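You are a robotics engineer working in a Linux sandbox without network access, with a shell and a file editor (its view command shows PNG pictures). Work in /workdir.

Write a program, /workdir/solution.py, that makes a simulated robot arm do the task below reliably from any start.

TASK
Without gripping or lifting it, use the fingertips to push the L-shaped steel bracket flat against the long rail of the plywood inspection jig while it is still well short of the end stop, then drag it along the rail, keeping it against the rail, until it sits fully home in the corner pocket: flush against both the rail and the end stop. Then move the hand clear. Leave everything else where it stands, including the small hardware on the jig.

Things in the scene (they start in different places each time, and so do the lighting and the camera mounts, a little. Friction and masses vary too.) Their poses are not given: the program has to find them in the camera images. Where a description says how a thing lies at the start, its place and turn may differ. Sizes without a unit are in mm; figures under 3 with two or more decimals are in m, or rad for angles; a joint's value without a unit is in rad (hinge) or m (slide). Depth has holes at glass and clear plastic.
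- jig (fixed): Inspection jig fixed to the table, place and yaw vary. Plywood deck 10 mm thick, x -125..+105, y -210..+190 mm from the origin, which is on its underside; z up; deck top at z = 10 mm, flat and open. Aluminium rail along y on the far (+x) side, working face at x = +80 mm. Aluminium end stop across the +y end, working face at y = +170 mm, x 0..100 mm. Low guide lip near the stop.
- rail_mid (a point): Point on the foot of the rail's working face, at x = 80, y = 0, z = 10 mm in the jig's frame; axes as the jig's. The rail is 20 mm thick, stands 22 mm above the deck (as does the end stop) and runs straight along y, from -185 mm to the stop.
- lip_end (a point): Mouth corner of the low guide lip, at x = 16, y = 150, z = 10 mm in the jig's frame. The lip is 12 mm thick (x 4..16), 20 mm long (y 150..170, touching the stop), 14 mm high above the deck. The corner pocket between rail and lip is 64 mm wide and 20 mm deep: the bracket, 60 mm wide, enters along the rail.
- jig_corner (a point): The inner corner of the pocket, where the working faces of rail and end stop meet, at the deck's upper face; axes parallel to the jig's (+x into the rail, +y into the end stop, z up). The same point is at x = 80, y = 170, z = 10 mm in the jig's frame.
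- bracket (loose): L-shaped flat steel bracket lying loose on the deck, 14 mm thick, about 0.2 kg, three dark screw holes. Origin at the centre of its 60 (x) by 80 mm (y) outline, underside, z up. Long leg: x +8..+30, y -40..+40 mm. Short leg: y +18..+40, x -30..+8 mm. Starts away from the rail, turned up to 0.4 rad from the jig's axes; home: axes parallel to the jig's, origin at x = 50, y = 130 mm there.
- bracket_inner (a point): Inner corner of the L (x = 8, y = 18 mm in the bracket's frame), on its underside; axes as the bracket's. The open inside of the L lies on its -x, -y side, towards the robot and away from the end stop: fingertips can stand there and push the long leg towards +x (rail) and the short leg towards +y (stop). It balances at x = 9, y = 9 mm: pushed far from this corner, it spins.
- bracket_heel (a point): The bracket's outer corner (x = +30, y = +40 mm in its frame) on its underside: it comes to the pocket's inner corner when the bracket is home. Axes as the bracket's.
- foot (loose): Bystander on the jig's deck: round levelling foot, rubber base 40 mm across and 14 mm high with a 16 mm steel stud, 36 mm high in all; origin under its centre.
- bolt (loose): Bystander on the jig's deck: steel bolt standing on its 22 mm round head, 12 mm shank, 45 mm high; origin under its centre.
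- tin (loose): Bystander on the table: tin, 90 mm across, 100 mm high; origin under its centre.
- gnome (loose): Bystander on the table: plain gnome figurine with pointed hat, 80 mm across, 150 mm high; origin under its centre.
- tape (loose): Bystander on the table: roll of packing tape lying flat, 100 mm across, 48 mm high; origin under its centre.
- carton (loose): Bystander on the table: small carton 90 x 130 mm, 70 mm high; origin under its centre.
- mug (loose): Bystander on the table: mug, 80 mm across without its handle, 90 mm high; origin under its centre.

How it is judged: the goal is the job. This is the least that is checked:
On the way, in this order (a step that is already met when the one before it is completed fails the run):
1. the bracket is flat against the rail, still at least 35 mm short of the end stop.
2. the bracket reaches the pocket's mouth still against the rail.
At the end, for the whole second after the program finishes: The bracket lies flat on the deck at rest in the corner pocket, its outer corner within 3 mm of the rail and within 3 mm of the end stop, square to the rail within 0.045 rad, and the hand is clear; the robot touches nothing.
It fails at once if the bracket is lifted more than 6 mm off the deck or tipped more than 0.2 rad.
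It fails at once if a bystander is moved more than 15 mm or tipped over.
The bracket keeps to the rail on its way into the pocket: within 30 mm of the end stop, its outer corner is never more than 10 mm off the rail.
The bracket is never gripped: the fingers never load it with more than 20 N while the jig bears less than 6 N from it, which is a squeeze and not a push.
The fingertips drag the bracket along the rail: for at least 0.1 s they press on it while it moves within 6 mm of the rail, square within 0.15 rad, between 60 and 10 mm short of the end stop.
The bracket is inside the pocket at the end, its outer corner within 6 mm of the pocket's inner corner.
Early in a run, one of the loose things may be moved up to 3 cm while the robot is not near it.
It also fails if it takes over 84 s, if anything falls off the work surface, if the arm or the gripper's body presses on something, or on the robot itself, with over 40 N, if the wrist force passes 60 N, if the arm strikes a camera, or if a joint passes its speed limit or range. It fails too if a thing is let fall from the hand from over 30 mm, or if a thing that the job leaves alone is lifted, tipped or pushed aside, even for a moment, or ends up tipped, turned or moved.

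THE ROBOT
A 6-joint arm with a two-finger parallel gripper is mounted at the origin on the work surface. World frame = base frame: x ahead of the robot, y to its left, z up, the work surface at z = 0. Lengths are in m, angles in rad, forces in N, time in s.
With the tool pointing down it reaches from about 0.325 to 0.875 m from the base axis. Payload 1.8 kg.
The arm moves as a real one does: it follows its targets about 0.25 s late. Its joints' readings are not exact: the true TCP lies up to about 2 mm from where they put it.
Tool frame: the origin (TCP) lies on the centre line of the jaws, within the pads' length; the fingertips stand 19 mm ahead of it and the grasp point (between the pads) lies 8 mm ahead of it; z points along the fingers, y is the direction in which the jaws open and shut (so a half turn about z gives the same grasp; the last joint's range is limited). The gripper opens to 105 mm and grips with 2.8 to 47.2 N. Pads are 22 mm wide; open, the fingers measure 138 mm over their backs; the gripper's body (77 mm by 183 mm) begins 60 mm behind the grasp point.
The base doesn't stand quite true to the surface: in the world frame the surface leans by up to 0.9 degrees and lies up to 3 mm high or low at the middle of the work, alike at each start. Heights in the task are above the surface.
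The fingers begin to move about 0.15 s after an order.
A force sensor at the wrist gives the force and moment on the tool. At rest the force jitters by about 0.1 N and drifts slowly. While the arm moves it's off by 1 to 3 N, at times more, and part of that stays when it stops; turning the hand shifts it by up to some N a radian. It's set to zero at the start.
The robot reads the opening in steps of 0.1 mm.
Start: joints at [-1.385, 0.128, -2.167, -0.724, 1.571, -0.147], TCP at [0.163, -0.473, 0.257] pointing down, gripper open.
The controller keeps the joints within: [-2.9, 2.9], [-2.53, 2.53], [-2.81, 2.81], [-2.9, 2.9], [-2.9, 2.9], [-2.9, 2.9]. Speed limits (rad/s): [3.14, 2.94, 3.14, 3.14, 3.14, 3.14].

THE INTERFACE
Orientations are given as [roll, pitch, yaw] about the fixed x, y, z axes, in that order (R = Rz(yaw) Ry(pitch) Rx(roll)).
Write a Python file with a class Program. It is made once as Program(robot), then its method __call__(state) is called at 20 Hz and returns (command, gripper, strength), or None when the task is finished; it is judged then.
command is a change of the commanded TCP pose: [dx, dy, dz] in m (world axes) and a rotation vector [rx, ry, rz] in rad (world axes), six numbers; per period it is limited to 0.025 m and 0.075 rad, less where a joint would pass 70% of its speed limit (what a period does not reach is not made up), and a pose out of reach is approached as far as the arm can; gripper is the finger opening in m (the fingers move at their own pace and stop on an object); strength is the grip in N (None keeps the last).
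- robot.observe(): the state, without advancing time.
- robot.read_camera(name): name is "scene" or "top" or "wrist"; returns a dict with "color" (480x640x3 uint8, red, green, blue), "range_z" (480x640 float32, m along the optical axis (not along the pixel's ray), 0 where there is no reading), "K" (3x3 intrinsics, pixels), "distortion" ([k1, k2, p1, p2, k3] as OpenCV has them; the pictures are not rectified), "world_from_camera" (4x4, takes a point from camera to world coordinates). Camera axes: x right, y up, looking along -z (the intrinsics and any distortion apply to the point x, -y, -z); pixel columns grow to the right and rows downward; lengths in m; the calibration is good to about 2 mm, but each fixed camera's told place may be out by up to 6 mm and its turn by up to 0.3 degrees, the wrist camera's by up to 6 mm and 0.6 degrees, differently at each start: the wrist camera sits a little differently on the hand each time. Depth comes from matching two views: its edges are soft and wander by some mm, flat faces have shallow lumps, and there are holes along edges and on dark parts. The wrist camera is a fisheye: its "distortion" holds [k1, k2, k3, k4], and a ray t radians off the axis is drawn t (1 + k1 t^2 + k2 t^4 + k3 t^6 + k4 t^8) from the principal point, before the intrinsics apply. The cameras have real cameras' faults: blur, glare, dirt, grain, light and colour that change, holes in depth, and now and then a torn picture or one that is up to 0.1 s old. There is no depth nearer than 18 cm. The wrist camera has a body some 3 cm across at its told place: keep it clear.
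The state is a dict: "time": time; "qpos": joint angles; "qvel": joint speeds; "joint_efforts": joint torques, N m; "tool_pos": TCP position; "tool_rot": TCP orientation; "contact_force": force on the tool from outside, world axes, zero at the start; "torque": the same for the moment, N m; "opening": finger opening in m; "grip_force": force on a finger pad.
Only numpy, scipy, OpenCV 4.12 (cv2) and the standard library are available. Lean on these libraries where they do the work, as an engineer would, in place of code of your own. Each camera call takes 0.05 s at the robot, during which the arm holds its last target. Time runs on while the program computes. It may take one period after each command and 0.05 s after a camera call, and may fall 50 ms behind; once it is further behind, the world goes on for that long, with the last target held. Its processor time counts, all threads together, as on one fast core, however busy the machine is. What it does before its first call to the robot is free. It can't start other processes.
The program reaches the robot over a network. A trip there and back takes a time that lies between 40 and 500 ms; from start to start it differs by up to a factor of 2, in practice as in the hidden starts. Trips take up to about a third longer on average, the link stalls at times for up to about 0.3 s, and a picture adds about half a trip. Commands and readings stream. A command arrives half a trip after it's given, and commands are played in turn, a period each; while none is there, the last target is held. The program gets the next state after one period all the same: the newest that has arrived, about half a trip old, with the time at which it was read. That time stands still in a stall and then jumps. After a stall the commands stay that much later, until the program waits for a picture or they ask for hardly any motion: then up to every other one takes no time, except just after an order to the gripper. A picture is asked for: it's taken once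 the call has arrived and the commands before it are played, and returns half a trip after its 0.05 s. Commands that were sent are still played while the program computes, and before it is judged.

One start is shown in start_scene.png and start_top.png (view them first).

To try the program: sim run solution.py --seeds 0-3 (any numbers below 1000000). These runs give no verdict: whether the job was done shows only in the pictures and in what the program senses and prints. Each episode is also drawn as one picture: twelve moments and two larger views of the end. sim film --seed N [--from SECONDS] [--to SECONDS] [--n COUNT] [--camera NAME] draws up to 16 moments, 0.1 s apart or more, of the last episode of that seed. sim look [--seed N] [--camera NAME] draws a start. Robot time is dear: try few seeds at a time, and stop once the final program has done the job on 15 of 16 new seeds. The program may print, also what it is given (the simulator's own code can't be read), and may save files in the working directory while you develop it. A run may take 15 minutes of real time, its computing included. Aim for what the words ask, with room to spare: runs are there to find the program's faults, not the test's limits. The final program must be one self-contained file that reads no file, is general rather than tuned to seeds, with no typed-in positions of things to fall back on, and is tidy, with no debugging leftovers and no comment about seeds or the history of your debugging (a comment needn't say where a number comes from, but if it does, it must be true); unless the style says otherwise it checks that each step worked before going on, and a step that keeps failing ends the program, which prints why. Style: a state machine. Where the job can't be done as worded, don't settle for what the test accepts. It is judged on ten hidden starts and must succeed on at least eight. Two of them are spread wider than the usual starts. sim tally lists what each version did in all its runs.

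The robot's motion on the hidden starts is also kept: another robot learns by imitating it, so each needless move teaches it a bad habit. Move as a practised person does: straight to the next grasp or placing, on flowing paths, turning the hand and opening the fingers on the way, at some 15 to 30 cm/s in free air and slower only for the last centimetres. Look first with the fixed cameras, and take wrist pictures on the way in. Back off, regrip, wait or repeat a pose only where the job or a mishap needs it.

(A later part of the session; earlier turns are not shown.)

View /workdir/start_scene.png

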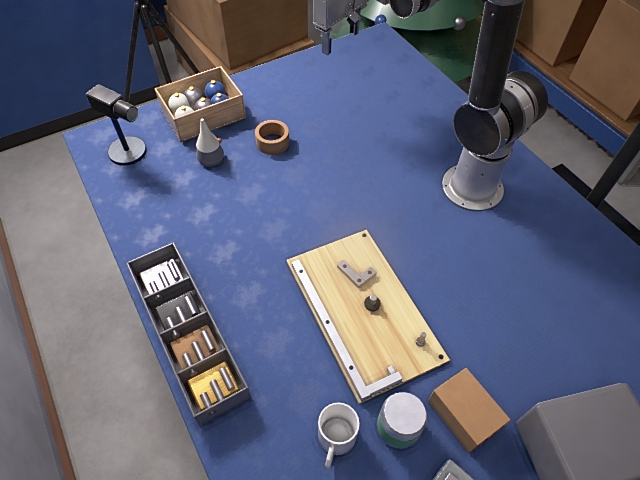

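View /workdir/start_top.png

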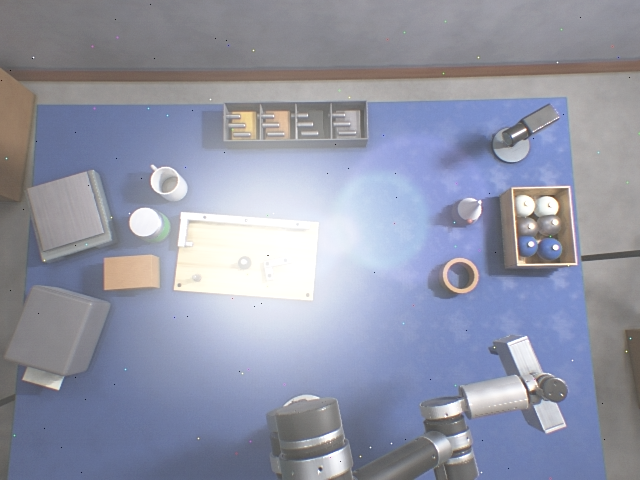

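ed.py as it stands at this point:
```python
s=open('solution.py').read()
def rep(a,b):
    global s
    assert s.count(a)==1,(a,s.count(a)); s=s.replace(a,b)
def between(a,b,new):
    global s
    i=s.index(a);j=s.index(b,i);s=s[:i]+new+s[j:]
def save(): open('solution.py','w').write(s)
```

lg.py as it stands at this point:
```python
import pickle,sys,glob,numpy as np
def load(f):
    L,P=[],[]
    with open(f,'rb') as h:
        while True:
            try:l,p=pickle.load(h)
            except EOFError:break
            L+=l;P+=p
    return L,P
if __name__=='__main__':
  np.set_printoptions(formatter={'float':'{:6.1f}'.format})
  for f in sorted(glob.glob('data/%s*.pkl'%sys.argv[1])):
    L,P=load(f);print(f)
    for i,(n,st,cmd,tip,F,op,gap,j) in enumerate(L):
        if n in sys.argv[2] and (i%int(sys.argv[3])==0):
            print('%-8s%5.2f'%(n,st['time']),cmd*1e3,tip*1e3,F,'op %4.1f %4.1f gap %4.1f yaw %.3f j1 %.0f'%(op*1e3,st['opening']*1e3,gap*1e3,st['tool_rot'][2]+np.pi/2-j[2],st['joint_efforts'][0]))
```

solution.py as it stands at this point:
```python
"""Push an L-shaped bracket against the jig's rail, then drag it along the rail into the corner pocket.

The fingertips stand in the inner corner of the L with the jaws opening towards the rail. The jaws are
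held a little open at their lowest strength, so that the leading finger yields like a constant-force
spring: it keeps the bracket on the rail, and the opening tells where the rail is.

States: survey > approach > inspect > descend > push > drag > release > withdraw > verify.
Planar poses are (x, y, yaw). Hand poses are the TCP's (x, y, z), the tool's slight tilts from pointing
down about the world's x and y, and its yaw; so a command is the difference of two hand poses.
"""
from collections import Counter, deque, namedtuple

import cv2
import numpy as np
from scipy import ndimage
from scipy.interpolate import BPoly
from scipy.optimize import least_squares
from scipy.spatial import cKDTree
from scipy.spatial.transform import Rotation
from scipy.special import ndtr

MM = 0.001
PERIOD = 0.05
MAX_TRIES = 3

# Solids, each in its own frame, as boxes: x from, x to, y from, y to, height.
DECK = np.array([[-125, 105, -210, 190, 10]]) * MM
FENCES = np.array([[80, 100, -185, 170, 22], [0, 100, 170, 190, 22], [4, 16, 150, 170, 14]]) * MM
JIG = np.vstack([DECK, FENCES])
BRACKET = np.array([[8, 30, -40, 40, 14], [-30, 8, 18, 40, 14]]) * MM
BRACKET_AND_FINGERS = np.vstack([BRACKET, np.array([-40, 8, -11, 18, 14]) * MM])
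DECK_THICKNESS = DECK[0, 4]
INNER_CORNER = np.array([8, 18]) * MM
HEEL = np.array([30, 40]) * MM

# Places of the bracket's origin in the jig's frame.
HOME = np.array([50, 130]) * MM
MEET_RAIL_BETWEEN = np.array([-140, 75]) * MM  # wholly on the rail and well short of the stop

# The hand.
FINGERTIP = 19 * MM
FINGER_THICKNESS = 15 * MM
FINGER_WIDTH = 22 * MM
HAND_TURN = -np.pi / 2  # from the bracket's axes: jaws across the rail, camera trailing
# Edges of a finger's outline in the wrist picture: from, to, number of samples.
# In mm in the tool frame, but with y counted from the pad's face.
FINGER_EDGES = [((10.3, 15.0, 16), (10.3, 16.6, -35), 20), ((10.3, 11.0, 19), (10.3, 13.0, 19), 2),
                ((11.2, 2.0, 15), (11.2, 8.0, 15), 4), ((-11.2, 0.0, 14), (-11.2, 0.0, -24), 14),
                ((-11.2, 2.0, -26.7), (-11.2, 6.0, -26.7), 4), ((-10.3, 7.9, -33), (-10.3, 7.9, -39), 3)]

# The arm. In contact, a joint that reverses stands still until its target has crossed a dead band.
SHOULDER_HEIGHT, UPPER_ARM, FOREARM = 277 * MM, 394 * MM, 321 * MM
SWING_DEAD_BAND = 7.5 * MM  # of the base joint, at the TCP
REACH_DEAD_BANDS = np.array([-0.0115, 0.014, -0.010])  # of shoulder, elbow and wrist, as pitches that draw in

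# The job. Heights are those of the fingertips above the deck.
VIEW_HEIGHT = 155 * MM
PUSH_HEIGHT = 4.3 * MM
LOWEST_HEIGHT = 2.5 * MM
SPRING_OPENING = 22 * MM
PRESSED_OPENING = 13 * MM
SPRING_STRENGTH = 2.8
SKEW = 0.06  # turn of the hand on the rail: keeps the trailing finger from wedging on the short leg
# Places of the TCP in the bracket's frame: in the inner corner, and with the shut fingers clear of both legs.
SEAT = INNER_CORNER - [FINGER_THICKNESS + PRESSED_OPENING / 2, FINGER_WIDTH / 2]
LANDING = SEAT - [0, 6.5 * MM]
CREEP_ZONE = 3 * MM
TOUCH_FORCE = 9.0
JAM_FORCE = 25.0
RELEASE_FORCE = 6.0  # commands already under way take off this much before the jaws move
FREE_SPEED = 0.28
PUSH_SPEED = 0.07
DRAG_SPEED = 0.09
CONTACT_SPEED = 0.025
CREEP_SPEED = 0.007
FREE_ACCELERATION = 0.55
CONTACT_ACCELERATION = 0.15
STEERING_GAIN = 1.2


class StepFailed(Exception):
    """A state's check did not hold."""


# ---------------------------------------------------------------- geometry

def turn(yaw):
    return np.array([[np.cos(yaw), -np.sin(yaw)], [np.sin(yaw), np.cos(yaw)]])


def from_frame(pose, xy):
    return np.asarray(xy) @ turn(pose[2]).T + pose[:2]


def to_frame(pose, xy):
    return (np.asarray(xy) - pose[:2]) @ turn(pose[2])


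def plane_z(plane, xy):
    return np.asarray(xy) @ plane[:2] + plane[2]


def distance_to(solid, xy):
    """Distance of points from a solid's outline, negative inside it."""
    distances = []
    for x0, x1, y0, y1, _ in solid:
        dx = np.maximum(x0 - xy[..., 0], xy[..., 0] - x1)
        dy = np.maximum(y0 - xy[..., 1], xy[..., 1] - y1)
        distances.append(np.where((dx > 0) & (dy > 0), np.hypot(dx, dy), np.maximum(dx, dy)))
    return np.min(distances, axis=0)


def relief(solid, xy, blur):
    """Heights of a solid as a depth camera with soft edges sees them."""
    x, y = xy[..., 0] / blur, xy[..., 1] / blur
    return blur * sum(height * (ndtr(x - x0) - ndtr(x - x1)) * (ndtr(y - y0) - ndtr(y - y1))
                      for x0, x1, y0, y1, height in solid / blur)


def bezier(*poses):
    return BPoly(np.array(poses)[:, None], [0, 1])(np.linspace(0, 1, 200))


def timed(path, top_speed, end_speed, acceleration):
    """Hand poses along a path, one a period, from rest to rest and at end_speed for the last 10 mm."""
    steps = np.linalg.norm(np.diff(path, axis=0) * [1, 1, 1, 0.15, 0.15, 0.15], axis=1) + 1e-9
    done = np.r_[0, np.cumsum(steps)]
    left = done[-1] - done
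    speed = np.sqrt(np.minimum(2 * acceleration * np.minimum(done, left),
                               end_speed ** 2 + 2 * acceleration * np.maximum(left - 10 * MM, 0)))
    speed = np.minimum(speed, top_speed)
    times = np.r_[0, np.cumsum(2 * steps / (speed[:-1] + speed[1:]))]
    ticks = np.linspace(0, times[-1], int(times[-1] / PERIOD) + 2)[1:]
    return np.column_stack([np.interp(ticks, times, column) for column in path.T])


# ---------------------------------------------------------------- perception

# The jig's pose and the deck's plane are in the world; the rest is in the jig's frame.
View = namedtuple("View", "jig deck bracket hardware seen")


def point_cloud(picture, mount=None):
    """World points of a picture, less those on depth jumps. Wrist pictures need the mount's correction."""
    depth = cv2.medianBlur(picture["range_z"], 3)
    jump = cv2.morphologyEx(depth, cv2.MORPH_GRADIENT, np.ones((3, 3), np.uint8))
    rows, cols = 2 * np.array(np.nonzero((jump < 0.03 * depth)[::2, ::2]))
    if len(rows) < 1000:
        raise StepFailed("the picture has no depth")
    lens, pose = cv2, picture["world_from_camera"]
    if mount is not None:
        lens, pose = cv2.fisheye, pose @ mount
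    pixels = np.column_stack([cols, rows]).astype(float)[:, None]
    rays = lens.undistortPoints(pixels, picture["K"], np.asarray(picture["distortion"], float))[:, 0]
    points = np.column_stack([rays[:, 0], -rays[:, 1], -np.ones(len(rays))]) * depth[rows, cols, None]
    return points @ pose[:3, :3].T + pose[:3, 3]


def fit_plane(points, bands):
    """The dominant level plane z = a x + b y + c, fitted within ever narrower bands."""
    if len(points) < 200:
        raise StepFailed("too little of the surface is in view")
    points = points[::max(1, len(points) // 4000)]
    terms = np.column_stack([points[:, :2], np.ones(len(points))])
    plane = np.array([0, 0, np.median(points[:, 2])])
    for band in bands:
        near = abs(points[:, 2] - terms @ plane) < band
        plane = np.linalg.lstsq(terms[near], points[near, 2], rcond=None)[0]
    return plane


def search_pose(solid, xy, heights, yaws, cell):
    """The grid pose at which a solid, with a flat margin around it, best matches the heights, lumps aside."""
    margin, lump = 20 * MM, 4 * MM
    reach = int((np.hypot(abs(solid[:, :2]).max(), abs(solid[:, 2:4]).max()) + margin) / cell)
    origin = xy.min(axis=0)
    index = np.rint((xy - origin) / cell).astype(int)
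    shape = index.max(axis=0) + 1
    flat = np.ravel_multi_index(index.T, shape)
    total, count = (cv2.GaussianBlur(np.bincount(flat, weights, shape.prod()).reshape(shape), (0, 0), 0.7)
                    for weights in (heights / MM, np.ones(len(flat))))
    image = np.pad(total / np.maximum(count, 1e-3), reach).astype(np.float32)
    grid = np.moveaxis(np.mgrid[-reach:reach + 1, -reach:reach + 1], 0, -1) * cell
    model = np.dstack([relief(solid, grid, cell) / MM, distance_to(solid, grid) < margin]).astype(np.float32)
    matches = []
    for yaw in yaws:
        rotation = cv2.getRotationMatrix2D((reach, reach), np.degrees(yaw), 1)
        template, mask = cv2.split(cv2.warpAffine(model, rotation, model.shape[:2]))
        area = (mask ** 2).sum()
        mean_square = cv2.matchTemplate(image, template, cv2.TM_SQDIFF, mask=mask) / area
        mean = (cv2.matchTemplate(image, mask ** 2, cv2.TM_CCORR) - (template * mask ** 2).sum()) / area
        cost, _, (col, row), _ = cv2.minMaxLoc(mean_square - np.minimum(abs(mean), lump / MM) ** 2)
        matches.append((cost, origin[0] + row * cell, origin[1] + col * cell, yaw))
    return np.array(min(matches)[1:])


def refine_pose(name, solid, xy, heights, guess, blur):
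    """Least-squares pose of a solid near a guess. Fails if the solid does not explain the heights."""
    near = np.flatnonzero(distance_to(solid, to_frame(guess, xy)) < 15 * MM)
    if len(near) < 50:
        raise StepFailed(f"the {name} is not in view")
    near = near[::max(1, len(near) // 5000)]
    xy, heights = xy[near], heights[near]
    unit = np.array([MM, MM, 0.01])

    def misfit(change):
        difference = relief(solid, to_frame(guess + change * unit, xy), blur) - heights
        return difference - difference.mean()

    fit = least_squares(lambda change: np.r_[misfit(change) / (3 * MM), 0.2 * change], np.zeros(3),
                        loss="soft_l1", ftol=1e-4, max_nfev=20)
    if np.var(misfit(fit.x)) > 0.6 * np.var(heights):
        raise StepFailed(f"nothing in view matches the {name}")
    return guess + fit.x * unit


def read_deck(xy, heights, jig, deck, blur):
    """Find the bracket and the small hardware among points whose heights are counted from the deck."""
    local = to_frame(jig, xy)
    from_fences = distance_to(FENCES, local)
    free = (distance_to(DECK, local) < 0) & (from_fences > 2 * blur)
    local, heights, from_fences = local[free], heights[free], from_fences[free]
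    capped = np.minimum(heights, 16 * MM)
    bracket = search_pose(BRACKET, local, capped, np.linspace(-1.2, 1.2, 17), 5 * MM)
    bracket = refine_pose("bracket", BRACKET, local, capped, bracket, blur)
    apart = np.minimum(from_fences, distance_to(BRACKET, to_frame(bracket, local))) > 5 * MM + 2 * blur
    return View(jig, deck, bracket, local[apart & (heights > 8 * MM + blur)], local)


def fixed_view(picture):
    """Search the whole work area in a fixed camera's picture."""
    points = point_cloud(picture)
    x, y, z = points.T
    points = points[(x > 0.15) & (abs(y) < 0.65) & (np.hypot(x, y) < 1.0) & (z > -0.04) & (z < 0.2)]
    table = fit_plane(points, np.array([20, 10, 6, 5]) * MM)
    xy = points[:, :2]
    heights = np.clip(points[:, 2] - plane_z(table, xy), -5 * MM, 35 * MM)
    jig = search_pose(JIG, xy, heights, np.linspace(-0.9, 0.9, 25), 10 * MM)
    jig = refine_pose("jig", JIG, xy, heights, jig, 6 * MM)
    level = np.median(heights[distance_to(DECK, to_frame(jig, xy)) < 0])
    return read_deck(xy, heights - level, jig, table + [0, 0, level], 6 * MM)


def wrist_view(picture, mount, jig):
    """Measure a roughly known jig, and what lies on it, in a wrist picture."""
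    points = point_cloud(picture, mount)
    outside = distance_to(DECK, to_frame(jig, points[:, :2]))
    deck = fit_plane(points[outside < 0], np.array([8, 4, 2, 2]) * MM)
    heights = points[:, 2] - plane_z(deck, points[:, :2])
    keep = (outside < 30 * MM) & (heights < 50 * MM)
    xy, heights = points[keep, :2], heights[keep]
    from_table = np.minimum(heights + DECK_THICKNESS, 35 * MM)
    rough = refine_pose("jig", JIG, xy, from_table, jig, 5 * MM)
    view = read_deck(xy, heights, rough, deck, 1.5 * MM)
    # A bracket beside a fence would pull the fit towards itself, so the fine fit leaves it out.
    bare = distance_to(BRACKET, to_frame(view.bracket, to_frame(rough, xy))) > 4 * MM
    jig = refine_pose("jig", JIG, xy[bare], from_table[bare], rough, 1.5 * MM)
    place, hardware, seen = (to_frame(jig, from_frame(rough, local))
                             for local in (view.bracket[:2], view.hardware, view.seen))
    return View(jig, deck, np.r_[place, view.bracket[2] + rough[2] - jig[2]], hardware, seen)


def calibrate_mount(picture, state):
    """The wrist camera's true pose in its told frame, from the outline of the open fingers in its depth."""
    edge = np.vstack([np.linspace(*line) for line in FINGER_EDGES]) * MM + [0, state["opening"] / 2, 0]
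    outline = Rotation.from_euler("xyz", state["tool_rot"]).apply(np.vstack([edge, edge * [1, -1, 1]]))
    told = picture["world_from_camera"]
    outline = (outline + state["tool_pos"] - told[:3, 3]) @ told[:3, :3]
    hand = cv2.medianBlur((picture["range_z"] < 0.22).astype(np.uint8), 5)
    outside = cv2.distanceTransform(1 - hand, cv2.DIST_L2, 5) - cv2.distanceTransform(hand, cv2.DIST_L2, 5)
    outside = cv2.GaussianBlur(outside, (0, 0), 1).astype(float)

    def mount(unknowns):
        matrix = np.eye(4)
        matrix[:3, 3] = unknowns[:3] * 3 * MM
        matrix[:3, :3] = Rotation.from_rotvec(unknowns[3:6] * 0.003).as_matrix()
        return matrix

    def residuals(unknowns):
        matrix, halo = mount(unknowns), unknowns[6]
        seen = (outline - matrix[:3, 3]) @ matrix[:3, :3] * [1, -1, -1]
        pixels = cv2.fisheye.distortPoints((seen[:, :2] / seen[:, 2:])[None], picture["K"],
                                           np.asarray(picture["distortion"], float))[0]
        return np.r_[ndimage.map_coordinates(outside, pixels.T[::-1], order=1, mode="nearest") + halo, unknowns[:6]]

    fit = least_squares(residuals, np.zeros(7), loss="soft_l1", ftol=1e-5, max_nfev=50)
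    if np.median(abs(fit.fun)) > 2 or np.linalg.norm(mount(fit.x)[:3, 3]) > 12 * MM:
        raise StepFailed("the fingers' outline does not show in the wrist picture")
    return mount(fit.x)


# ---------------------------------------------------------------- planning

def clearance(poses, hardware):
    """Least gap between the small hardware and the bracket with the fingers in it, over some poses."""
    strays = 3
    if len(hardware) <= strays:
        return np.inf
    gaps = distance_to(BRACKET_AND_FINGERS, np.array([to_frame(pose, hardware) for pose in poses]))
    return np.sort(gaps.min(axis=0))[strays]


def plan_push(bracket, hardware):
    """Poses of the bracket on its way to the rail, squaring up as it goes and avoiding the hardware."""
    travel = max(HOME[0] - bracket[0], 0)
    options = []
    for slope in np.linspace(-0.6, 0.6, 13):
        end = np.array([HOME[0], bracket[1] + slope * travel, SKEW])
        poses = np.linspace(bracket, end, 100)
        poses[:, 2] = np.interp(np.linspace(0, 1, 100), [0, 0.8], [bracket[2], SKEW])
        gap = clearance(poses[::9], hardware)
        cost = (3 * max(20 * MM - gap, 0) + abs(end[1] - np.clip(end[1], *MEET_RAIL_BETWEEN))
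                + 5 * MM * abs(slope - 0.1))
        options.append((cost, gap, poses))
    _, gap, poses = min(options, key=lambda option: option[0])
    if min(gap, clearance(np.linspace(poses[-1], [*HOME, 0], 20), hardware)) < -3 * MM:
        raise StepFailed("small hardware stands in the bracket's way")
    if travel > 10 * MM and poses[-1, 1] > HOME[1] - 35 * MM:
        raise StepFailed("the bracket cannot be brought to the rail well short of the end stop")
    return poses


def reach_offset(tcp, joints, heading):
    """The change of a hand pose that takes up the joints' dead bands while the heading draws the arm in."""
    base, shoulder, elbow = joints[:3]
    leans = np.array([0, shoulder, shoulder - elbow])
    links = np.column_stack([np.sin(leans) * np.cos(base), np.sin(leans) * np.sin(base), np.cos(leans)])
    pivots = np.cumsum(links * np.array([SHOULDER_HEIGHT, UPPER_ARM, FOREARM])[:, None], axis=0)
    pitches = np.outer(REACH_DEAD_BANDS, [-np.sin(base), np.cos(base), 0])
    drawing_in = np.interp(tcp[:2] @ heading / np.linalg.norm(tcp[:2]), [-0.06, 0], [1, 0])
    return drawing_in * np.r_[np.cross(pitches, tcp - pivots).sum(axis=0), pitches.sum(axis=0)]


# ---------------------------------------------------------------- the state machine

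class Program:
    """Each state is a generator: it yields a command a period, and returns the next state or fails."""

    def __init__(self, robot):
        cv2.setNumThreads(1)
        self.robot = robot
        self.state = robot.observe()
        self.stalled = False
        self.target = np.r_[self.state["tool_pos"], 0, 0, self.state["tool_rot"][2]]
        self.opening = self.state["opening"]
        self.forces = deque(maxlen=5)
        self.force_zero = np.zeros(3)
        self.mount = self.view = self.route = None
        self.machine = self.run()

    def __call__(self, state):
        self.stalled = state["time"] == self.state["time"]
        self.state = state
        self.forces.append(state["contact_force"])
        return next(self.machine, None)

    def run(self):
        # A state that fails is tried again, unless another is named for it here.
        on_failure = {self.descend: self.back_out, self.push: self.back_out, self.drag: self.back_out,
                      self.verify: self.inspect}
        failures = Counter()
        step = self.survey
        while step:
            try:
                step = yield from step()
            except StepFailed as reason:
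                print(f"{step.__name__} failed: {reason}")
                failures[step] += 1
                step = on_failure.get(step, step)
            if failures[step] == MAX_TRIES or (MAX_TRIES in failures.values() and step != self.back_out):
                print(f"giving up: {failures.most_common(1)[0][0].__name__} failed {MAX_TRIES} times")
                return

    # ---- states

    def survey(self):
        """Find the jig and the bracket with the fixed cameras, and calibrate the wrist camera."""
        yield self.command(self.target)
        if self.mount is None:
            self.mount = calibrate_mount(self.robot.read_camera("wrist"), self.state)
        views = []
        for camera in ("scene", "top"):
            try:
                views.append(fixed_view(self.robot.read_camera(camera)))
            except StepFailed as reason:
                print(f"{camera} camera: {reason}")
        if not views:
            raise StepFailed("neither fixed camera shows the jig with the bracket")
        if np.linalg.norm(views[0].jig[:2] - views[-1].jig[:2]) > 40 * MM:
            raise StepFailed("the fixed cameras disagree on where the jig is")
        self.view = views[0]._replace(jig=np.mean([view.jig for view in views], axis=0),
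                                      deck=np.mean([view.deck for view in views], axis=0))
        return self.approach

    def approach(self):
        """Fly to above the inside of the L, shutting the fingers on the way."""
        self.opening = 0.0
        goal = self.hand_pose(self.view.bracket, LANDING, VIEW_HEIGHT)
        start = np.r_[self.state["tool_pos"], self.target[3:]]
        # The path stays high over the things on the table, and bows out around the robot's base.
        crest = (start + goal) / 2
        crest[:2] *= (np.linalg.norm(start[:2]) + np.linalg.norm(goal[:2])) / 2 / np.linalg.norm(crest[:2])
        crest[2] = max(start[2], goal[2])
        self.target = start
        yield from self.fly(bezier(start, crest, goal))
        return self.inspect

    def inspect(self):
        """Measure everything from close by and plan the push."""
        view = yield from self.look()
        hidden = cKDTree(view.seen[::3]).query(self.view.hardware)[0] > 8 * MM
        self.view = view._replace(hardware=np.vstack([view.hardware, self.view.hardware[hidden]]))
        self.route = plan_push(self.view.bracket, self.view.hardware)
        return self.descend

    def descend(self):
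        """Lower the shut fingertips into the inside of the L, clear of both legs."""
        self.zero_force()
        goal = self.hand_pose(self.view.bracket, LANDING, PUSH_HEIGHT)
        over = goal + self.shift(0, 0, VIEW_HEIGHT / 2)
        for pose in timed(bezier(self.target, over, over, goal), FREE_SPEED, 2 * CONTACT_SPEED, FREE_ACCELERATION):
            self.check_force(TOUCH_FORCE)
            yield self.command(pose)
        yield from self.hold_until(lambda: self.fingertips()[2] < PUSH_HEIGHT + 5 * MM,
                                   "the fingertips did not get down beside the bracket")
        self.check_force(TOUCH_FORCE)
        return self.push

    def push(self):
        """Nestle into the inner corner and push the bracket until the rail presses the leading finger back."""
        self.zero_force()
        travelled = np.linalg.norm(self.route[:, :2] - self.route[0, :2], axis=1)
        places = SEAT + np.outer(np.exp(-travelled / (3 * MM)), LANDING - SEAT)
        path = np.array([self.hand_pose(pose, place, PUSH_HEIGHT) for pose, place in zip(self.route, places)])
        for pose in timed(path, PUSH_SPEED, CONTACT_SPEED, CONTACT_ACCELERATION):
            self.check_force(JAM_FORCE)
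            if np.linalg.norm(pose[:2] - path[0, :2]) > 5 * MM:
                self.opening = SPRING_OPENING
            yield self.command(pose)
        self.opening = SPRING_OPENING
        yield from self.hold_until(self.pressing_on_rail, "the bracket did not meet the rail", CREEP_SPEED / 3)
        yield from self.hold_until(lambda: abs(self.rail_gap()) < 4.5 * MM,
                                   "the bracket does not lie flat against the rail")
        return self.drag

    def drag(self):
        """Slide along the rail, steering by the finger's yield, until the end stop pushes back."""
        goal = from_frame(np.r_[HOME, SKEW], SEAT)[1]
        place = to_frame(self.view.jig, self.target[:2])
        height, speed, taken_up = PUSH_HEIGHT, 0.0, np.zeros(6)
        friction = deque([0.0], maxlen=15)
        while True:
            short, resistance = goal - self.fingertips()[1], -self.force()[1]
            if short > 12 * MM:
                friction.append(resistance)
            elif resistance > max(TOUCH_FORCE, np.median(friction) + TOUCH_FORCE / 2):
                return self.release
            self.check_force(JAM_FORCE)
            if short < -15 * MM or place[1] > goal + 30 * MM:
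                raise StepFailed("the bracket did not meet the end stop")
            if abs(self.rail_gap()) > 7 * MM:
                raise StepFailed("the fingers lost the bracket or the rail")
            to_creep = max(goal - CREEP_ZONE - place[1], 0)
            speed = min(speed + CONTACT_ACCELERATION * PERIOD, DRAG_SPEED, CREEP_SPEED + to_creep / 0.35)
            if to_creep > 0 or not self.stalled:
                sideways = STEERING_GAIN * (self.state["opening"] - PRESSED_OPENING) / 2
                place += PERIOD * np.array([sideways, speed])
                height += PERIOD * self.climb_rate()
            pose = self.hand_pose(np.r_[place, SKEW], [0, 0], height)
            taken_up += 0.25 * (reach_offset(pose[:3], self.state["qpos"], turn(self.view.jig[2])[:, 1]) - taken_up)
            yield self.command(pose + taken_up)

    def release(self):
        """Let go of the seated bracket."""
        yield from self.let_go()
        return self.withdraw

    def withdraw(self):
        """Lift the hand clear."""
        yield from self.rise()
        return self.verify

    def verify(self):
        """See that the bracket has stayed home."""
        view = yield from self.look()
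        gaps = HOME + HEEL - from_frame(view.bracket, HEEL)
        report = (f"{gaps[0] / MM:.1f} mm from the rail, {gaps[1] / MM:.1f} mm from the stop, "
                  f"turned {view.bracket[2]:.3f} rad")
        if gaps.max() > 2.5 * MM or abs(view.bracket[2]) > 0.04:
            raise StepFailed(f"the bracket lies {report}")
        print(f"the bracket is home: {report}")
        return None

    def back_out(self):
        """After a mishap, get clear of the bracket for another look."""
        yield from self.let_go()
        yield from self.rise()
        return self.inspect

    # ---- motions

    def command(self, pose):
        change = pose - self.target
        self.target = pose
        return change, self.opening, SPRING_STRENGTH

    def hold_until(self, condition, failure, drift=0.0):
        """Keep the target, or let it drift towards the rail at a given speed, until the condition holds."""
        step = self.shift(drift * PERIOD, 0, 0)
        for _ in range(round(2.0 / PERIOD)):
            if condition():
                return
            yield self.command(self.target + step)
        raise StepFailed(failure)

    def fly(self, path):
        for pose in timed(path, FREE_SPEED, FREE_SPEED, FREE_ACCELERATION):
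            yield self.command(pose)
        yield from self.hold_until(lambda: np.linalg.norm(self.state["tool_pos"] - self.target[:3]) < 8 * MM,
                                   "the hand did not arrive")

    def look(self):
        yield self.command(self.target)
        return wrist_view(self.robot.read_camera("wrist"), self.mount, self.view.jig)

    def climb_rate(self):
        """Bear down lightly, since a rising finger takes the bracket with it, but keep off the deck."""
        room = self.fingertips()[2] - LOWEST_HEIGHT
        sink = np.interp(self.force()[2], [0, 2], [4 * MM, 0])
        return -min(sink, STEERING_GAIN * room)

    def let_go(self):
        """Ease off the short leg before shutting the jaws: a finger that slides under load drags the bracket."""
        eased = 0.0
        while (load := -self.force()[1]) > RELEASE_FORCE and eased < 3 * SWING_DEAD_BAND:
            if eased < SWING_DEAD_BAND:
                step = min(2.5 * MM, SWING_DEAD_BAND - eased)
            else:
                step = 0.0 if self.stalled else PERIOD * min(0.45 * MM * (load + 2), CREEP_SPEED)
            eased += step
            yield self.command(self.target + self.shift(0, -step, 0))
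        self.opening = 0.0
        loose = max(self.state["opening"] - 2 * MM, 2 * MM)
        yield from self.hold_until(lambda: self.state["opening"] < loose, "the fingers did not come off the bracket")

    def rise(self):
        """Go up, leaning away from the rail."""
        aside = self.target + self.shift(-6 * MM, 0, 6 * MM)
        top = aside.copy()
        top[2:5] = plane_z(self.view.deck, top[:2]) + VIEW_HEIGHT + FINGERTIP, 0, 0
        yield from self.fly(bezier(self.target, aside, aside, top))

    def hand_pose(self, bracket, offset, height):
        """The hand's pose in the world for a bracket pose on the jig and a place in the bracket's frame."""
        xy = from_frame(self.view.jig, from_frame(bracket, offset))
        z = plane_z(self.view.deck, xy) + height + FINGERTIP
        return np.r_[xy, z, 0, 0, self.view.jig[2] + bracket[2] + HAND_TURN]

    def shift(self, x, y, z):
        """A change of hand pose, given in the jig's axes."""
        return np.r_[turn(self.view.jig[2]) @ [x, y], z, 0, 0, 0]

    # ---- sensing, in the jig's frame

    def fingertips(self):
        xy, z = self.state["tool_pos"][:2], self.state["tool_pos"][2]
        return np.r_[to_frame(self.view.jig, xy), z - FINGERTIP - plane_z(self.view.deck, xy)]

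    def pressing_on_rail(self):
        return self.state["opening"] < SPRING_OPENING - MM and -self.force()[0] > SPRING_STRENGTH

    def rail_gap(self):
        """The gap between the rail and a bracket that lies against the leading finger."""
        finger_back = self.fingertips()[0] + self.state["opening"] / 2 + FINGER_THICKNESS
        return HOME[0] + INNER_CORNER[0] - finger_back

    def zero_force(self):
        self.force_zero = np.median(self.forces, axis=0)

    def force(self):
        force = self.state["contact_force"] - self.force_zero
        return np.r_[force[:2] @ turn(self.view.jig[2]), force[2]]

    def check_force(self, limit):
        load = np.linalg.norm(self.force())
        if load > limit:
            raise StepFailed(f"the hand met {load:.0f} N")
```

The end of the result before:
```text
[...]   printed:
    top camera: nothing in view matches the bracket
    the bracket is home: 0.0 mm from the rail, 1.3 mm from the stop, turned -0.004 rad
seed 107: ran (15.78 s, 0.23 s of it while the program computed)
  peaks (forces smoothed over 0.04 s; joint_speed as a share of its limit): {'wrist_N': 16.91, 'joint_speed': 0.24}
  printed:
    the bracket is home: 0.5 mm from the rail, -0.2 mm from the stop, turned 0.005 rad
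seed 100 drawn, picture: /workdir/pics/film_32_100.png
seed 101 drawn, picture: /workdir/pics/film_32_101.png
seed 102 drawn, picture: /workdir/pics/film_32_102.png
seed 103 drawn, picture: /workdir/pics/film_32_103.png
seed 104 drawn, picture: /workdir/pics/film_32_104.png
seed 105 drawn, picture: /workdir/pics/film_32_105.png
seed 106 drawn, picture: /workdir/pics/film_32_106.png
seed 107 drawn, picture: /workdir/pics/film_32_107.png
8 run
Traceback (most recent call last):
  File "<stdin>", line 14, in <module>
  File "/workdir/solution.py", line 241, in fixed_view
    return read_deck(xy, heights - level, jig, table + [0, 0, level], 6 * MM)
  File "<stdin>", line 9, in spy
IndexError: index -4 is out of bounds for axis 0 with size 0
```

```bash
cd /workdir; cat > chk.py <<'E'
import sys,glob,subprocess,cv2,numpy as np,os
E,D=[],[]
for s in range(int(sys.argv[1]),int(sys.argv[2])+1):
    im=cv2.imread(max(glob.glob(f'pics/film_*_{s}.png'),key=os.path.getmtime))
    e=cv2.resize(im[830:975,200:375],(480,398),interpolation=cv2.INTER_CUBIC);cv2.putText(e,str(s),(380,30),0,1,(0,0,255),2)
    f=subprocess.run(f'sim film --seed {s} --n 4 --camera top',shell=True,capture_output=True,text=True).stdout.split()[-1]
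    i=cv2.imread(f,0);d=np.dstack([i[:450,:600],i[:450,:600],i[450:,600:]])[110:320,70:510]
    E.append(np.vstack([e,cv2.resize(d,(480,229))]))
cv2.imwrite('pics/chk.png',np.vstack([np.hstack(E[i:i+4]) for i in range(0,len(E),4)]))
E
python3 chk.py 100 107; cp $(sim film --seed 101 --from 5 --to 15 --n 12 --camera wrist | awk '{print $2}') pics/seq.png
```

View /workdir/pics/chk.png

View /workdir/pics/seq.png

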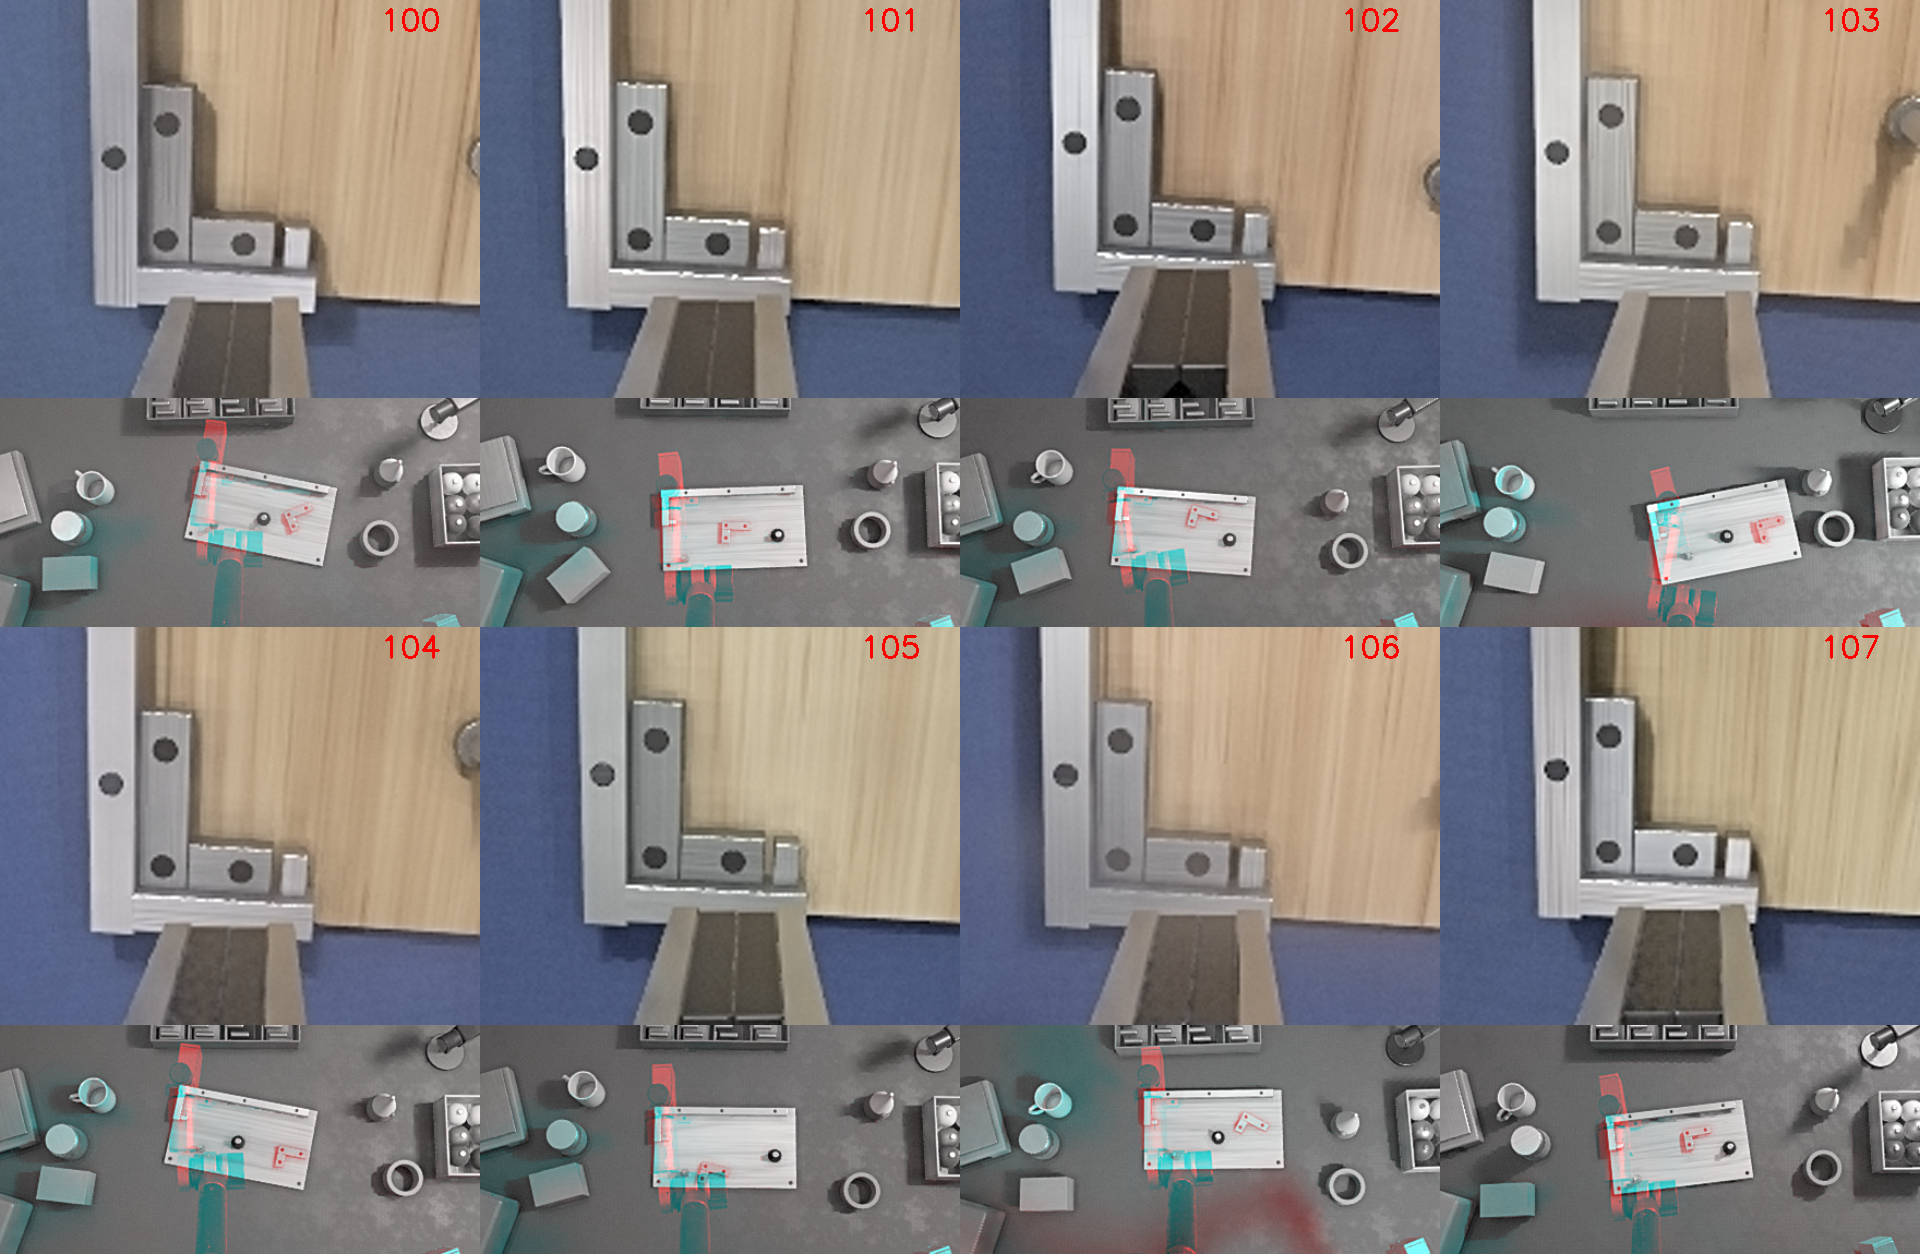

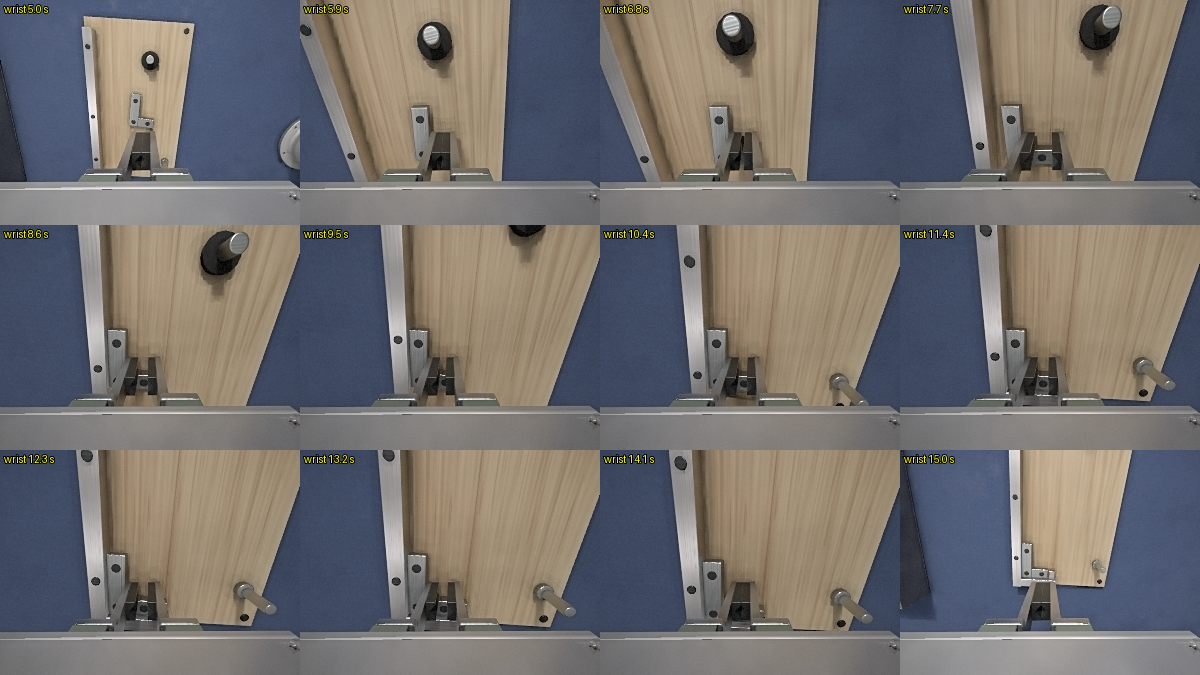

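```bash
cd /workdir; python3 - <<'E'
from ed import *
rep('''the rest is in the jig's frame.
View = namedtuple("View", "jig deck bracket hardware seen")''','''the bracket's pose, the points on small hardware
# and all points seen are in the jig's frame. The doubt is that of the bracket's fit.
View = namedtuple("View", "jig deck bracket hardware seen doubt")''')
rep("MAX_TRIES = 3\n","MAX_TRIES = 3\nMAX_DOUBT = 0.6  # share of the heights' variance that a good fit may leave unexplained\n")
rep('near a guess. Fails if the solid does not explain the heights."""','near a guess, and the doubt that the fit leaves."""')
between("    if np.var(misfit(fit.x)) >","def read_deck",'''    return guess + fit.x * unit, np.var(misfit(fit.x)) / np.var(heights)


def refine_jig(xy, heights, guess, blur):
    jig, doubt = refine_pose("jig", JIG, xy, heights, guess, blur)
    if doubt > MAX_DOUBT:
        raise StepFailed("nothing in view matches the jig")
    return jig


''')
rep('jig = refine_pose("jig", JIG, xy, heights, jig, 6','jig = refine_jig(xy, heights, jig, 6')
rep('rough = refine_pose("jig", JIG, ','rough = refine_jig(');rep('jig = refine_pose("jig", JIG, xy[bare]','jig = refine_jig(xy[bare]')
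rep('    bracket = refine_pose(','    bracket, doubt = refine_pose(')
rep("blur)], local)","blur)], local, doubt)");rep("hardware, seen)\n","hardware, seen, view.doubt)\n")
rep("    # A bracket beside a fence","    if view.doubt > MAX_DOUBT / 2:\n        raise StepFailed(\"nothing in view matches the bracket\")\n    # A bracket beside a fence")
rep("shows the jig with the bracket","shows the jig")
between("        self.view = views[0]._replace","    def approach",'''        best = min(views, key=lambda view: view.doubt)
        self.view = best._replace(jig=np.mean([view.jig for view in views], axis=0),
                                  deck=np.mean([view.deck for view in views], axis=0))
        return self.approach

''')
rep("self.verify: self.inspect}","self.inspect: self.look_elsewhere, self.verify: self.inspect}")
rep("    # ---- motions",'''    def look_elsewhere(self):
        """Move along the deck, towards its larger part, for another view."""
        x, y, _ = self.fingertips()
        middle = DECK[0, :4].reshape(2, 2).mean(axis=1)
        place = np.array([(x + middle[0]) / 2, y + np.copysign(110 * MM, middle[1] - y), 0])
        yield from self.fly(bezier(self.target, self.hand_pose(place, [0, 0], VIEW_HEIGHT)))
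        return self.inspect

    # ---- motions''')
rep("withdraw > verify.\n","withdraw > verify.\nAfter a failed check, back_out or look_elsewhere lead back to inspect.\n\n")
save()
from lg import *
import solution as S
rd=S.read_deck;out=[];keep=[]
def spy(xy,h,jig,deck,blur):
    v=rd(xy,h,jig,deck,blur);l=S.to_frame(jig,xy);b=S.to_frame(v.bracket,l)
    if blur>.003:
        k=(S.distance_to(S.DECK,l)<0)&(l[:,0]>.013)&(np.minimum(S.distance_to(S.FENCES,l),S.distance_to(S.BRACKET,b))>.017)
        out.append(round(float(np.sort(h[k])[-4]*1e3),1))
    else:
        r=['plain %.2f'%v.doubt,'absent %.2f'%rd(xy,np.where(S.distance_to(S.BRACKET,b)<.008,np.random.randn(len(h))*4e-4,h),jig,deck,blur).doubt]
        for c in [(0,.064),(.019,-.064),(-.025,-.035),(-.054,.03)]:
            w=rd(xy,np.where(np.linalg.norm(b-c,axis=1)<.02,.014,h),jig,deck,blur);r.append('foot %.2f/%.1fmm'%(w.doubt,1e3*np.linalg.norm((w.bracket-v.bracket)[:2])))
        print(*r)
    return v
S.read_deck=spy
for f in {g[7:]:g for g in glob.glob('data/[abcdf]_*')}.values():
    L,P=load(f)
    for n,c,_ in P[1:3]: v=S.fixed_view(c)
    S.wrist_view(P[3][1],S.calibrate_mount(P[0][1],P[0][2]),v.jig)
print('lane lumps (limit 14)',out)
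L,P=load('data/d_60712.pkl');t=np.array([x[1]['time'] for x in L]);p=np.array([x[1]['tool_pos'] for x in L]);T=np.arange(1,16,.25)
print((np.linalg.norm(np.diff([np.interp(T,t,c) for c in p.T]),axis=0)/.25*100).round().astype(int))
E
```

```text
plain 0.04 absent 1.00 foot 0.15/0.0mm foot 0.20/0.0mm foot 0.04/0.0mm foot 0.13/0.0mm
plain 0.05 absent 0.30 foot 0.19/0.0mm foot 0.17/0.0mm foot 0.05/0.0mm foot 0.14/0.0mm
plain 0.04 absent 0.10 foot 0.11/0.0mm foot 0.13/0.0mm foot 0.04/0.0mm foot 0.12/0.0mm
plain 0.04 absent 1.56 foot 0.09/0.0mm foot 0.09/0.0mm foot 0.04/0.0mm foot 0.15/0.0mm
plain 0.04 absent 1.17 foot 0.13/0.0mm foot 0.18/0.0mm foot 0.04/0.0mm foot 0.13/0.0mm
plain 0.04 absent 1.46 foot 0.13/0.0mm foot 0.14/0.0mm foot 0.04/0.0mm foot 0.12/0.0mm
plain 0.04 absent 1.03 foot 0.17/0.0mm foot 0.10/0.0mm foot 0.04/0.0mm foot 0.15/0.0mm
plain 0.03 absent 0.15 foot 0.14/0.0mm foot 0.10/0.0mm foot 0.03/0.0mm foot 0.11/0.0mm
plain 0.03 absent 1.54 foot 0.03/0.0mm foot 0.17/0.0mm foot 0.03/0.0mm foot 0.07/0.0mm
plain 0.04 absent 5.94 foot 0.17/0.0mm foot 0.10/0.0mm foot 0.05/0.0mm foot 0.17/0.0mm
lane lumps (limit 14) [3.5, 5.2, 4.3, 5.9, 3.1, 6.0, 3.6, 7.2, 5.9, 8.3, 3.8, 5.7, 4.4, 6.3, 4.6, 5.8, 4.2, 7.0, 6.0, 7.5]
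[ 0  2 14 24 27 28 27 27 27 24 14  3  1  0  4 16 21 12  4  1  1  3  5  5
  5  5  4  2  1  1  4  8  9  9  9  9  9  9  9  9  6  3  2  1  1  1  0  0
  0  0  0  0  1  2  6 18 21 13  1]
```

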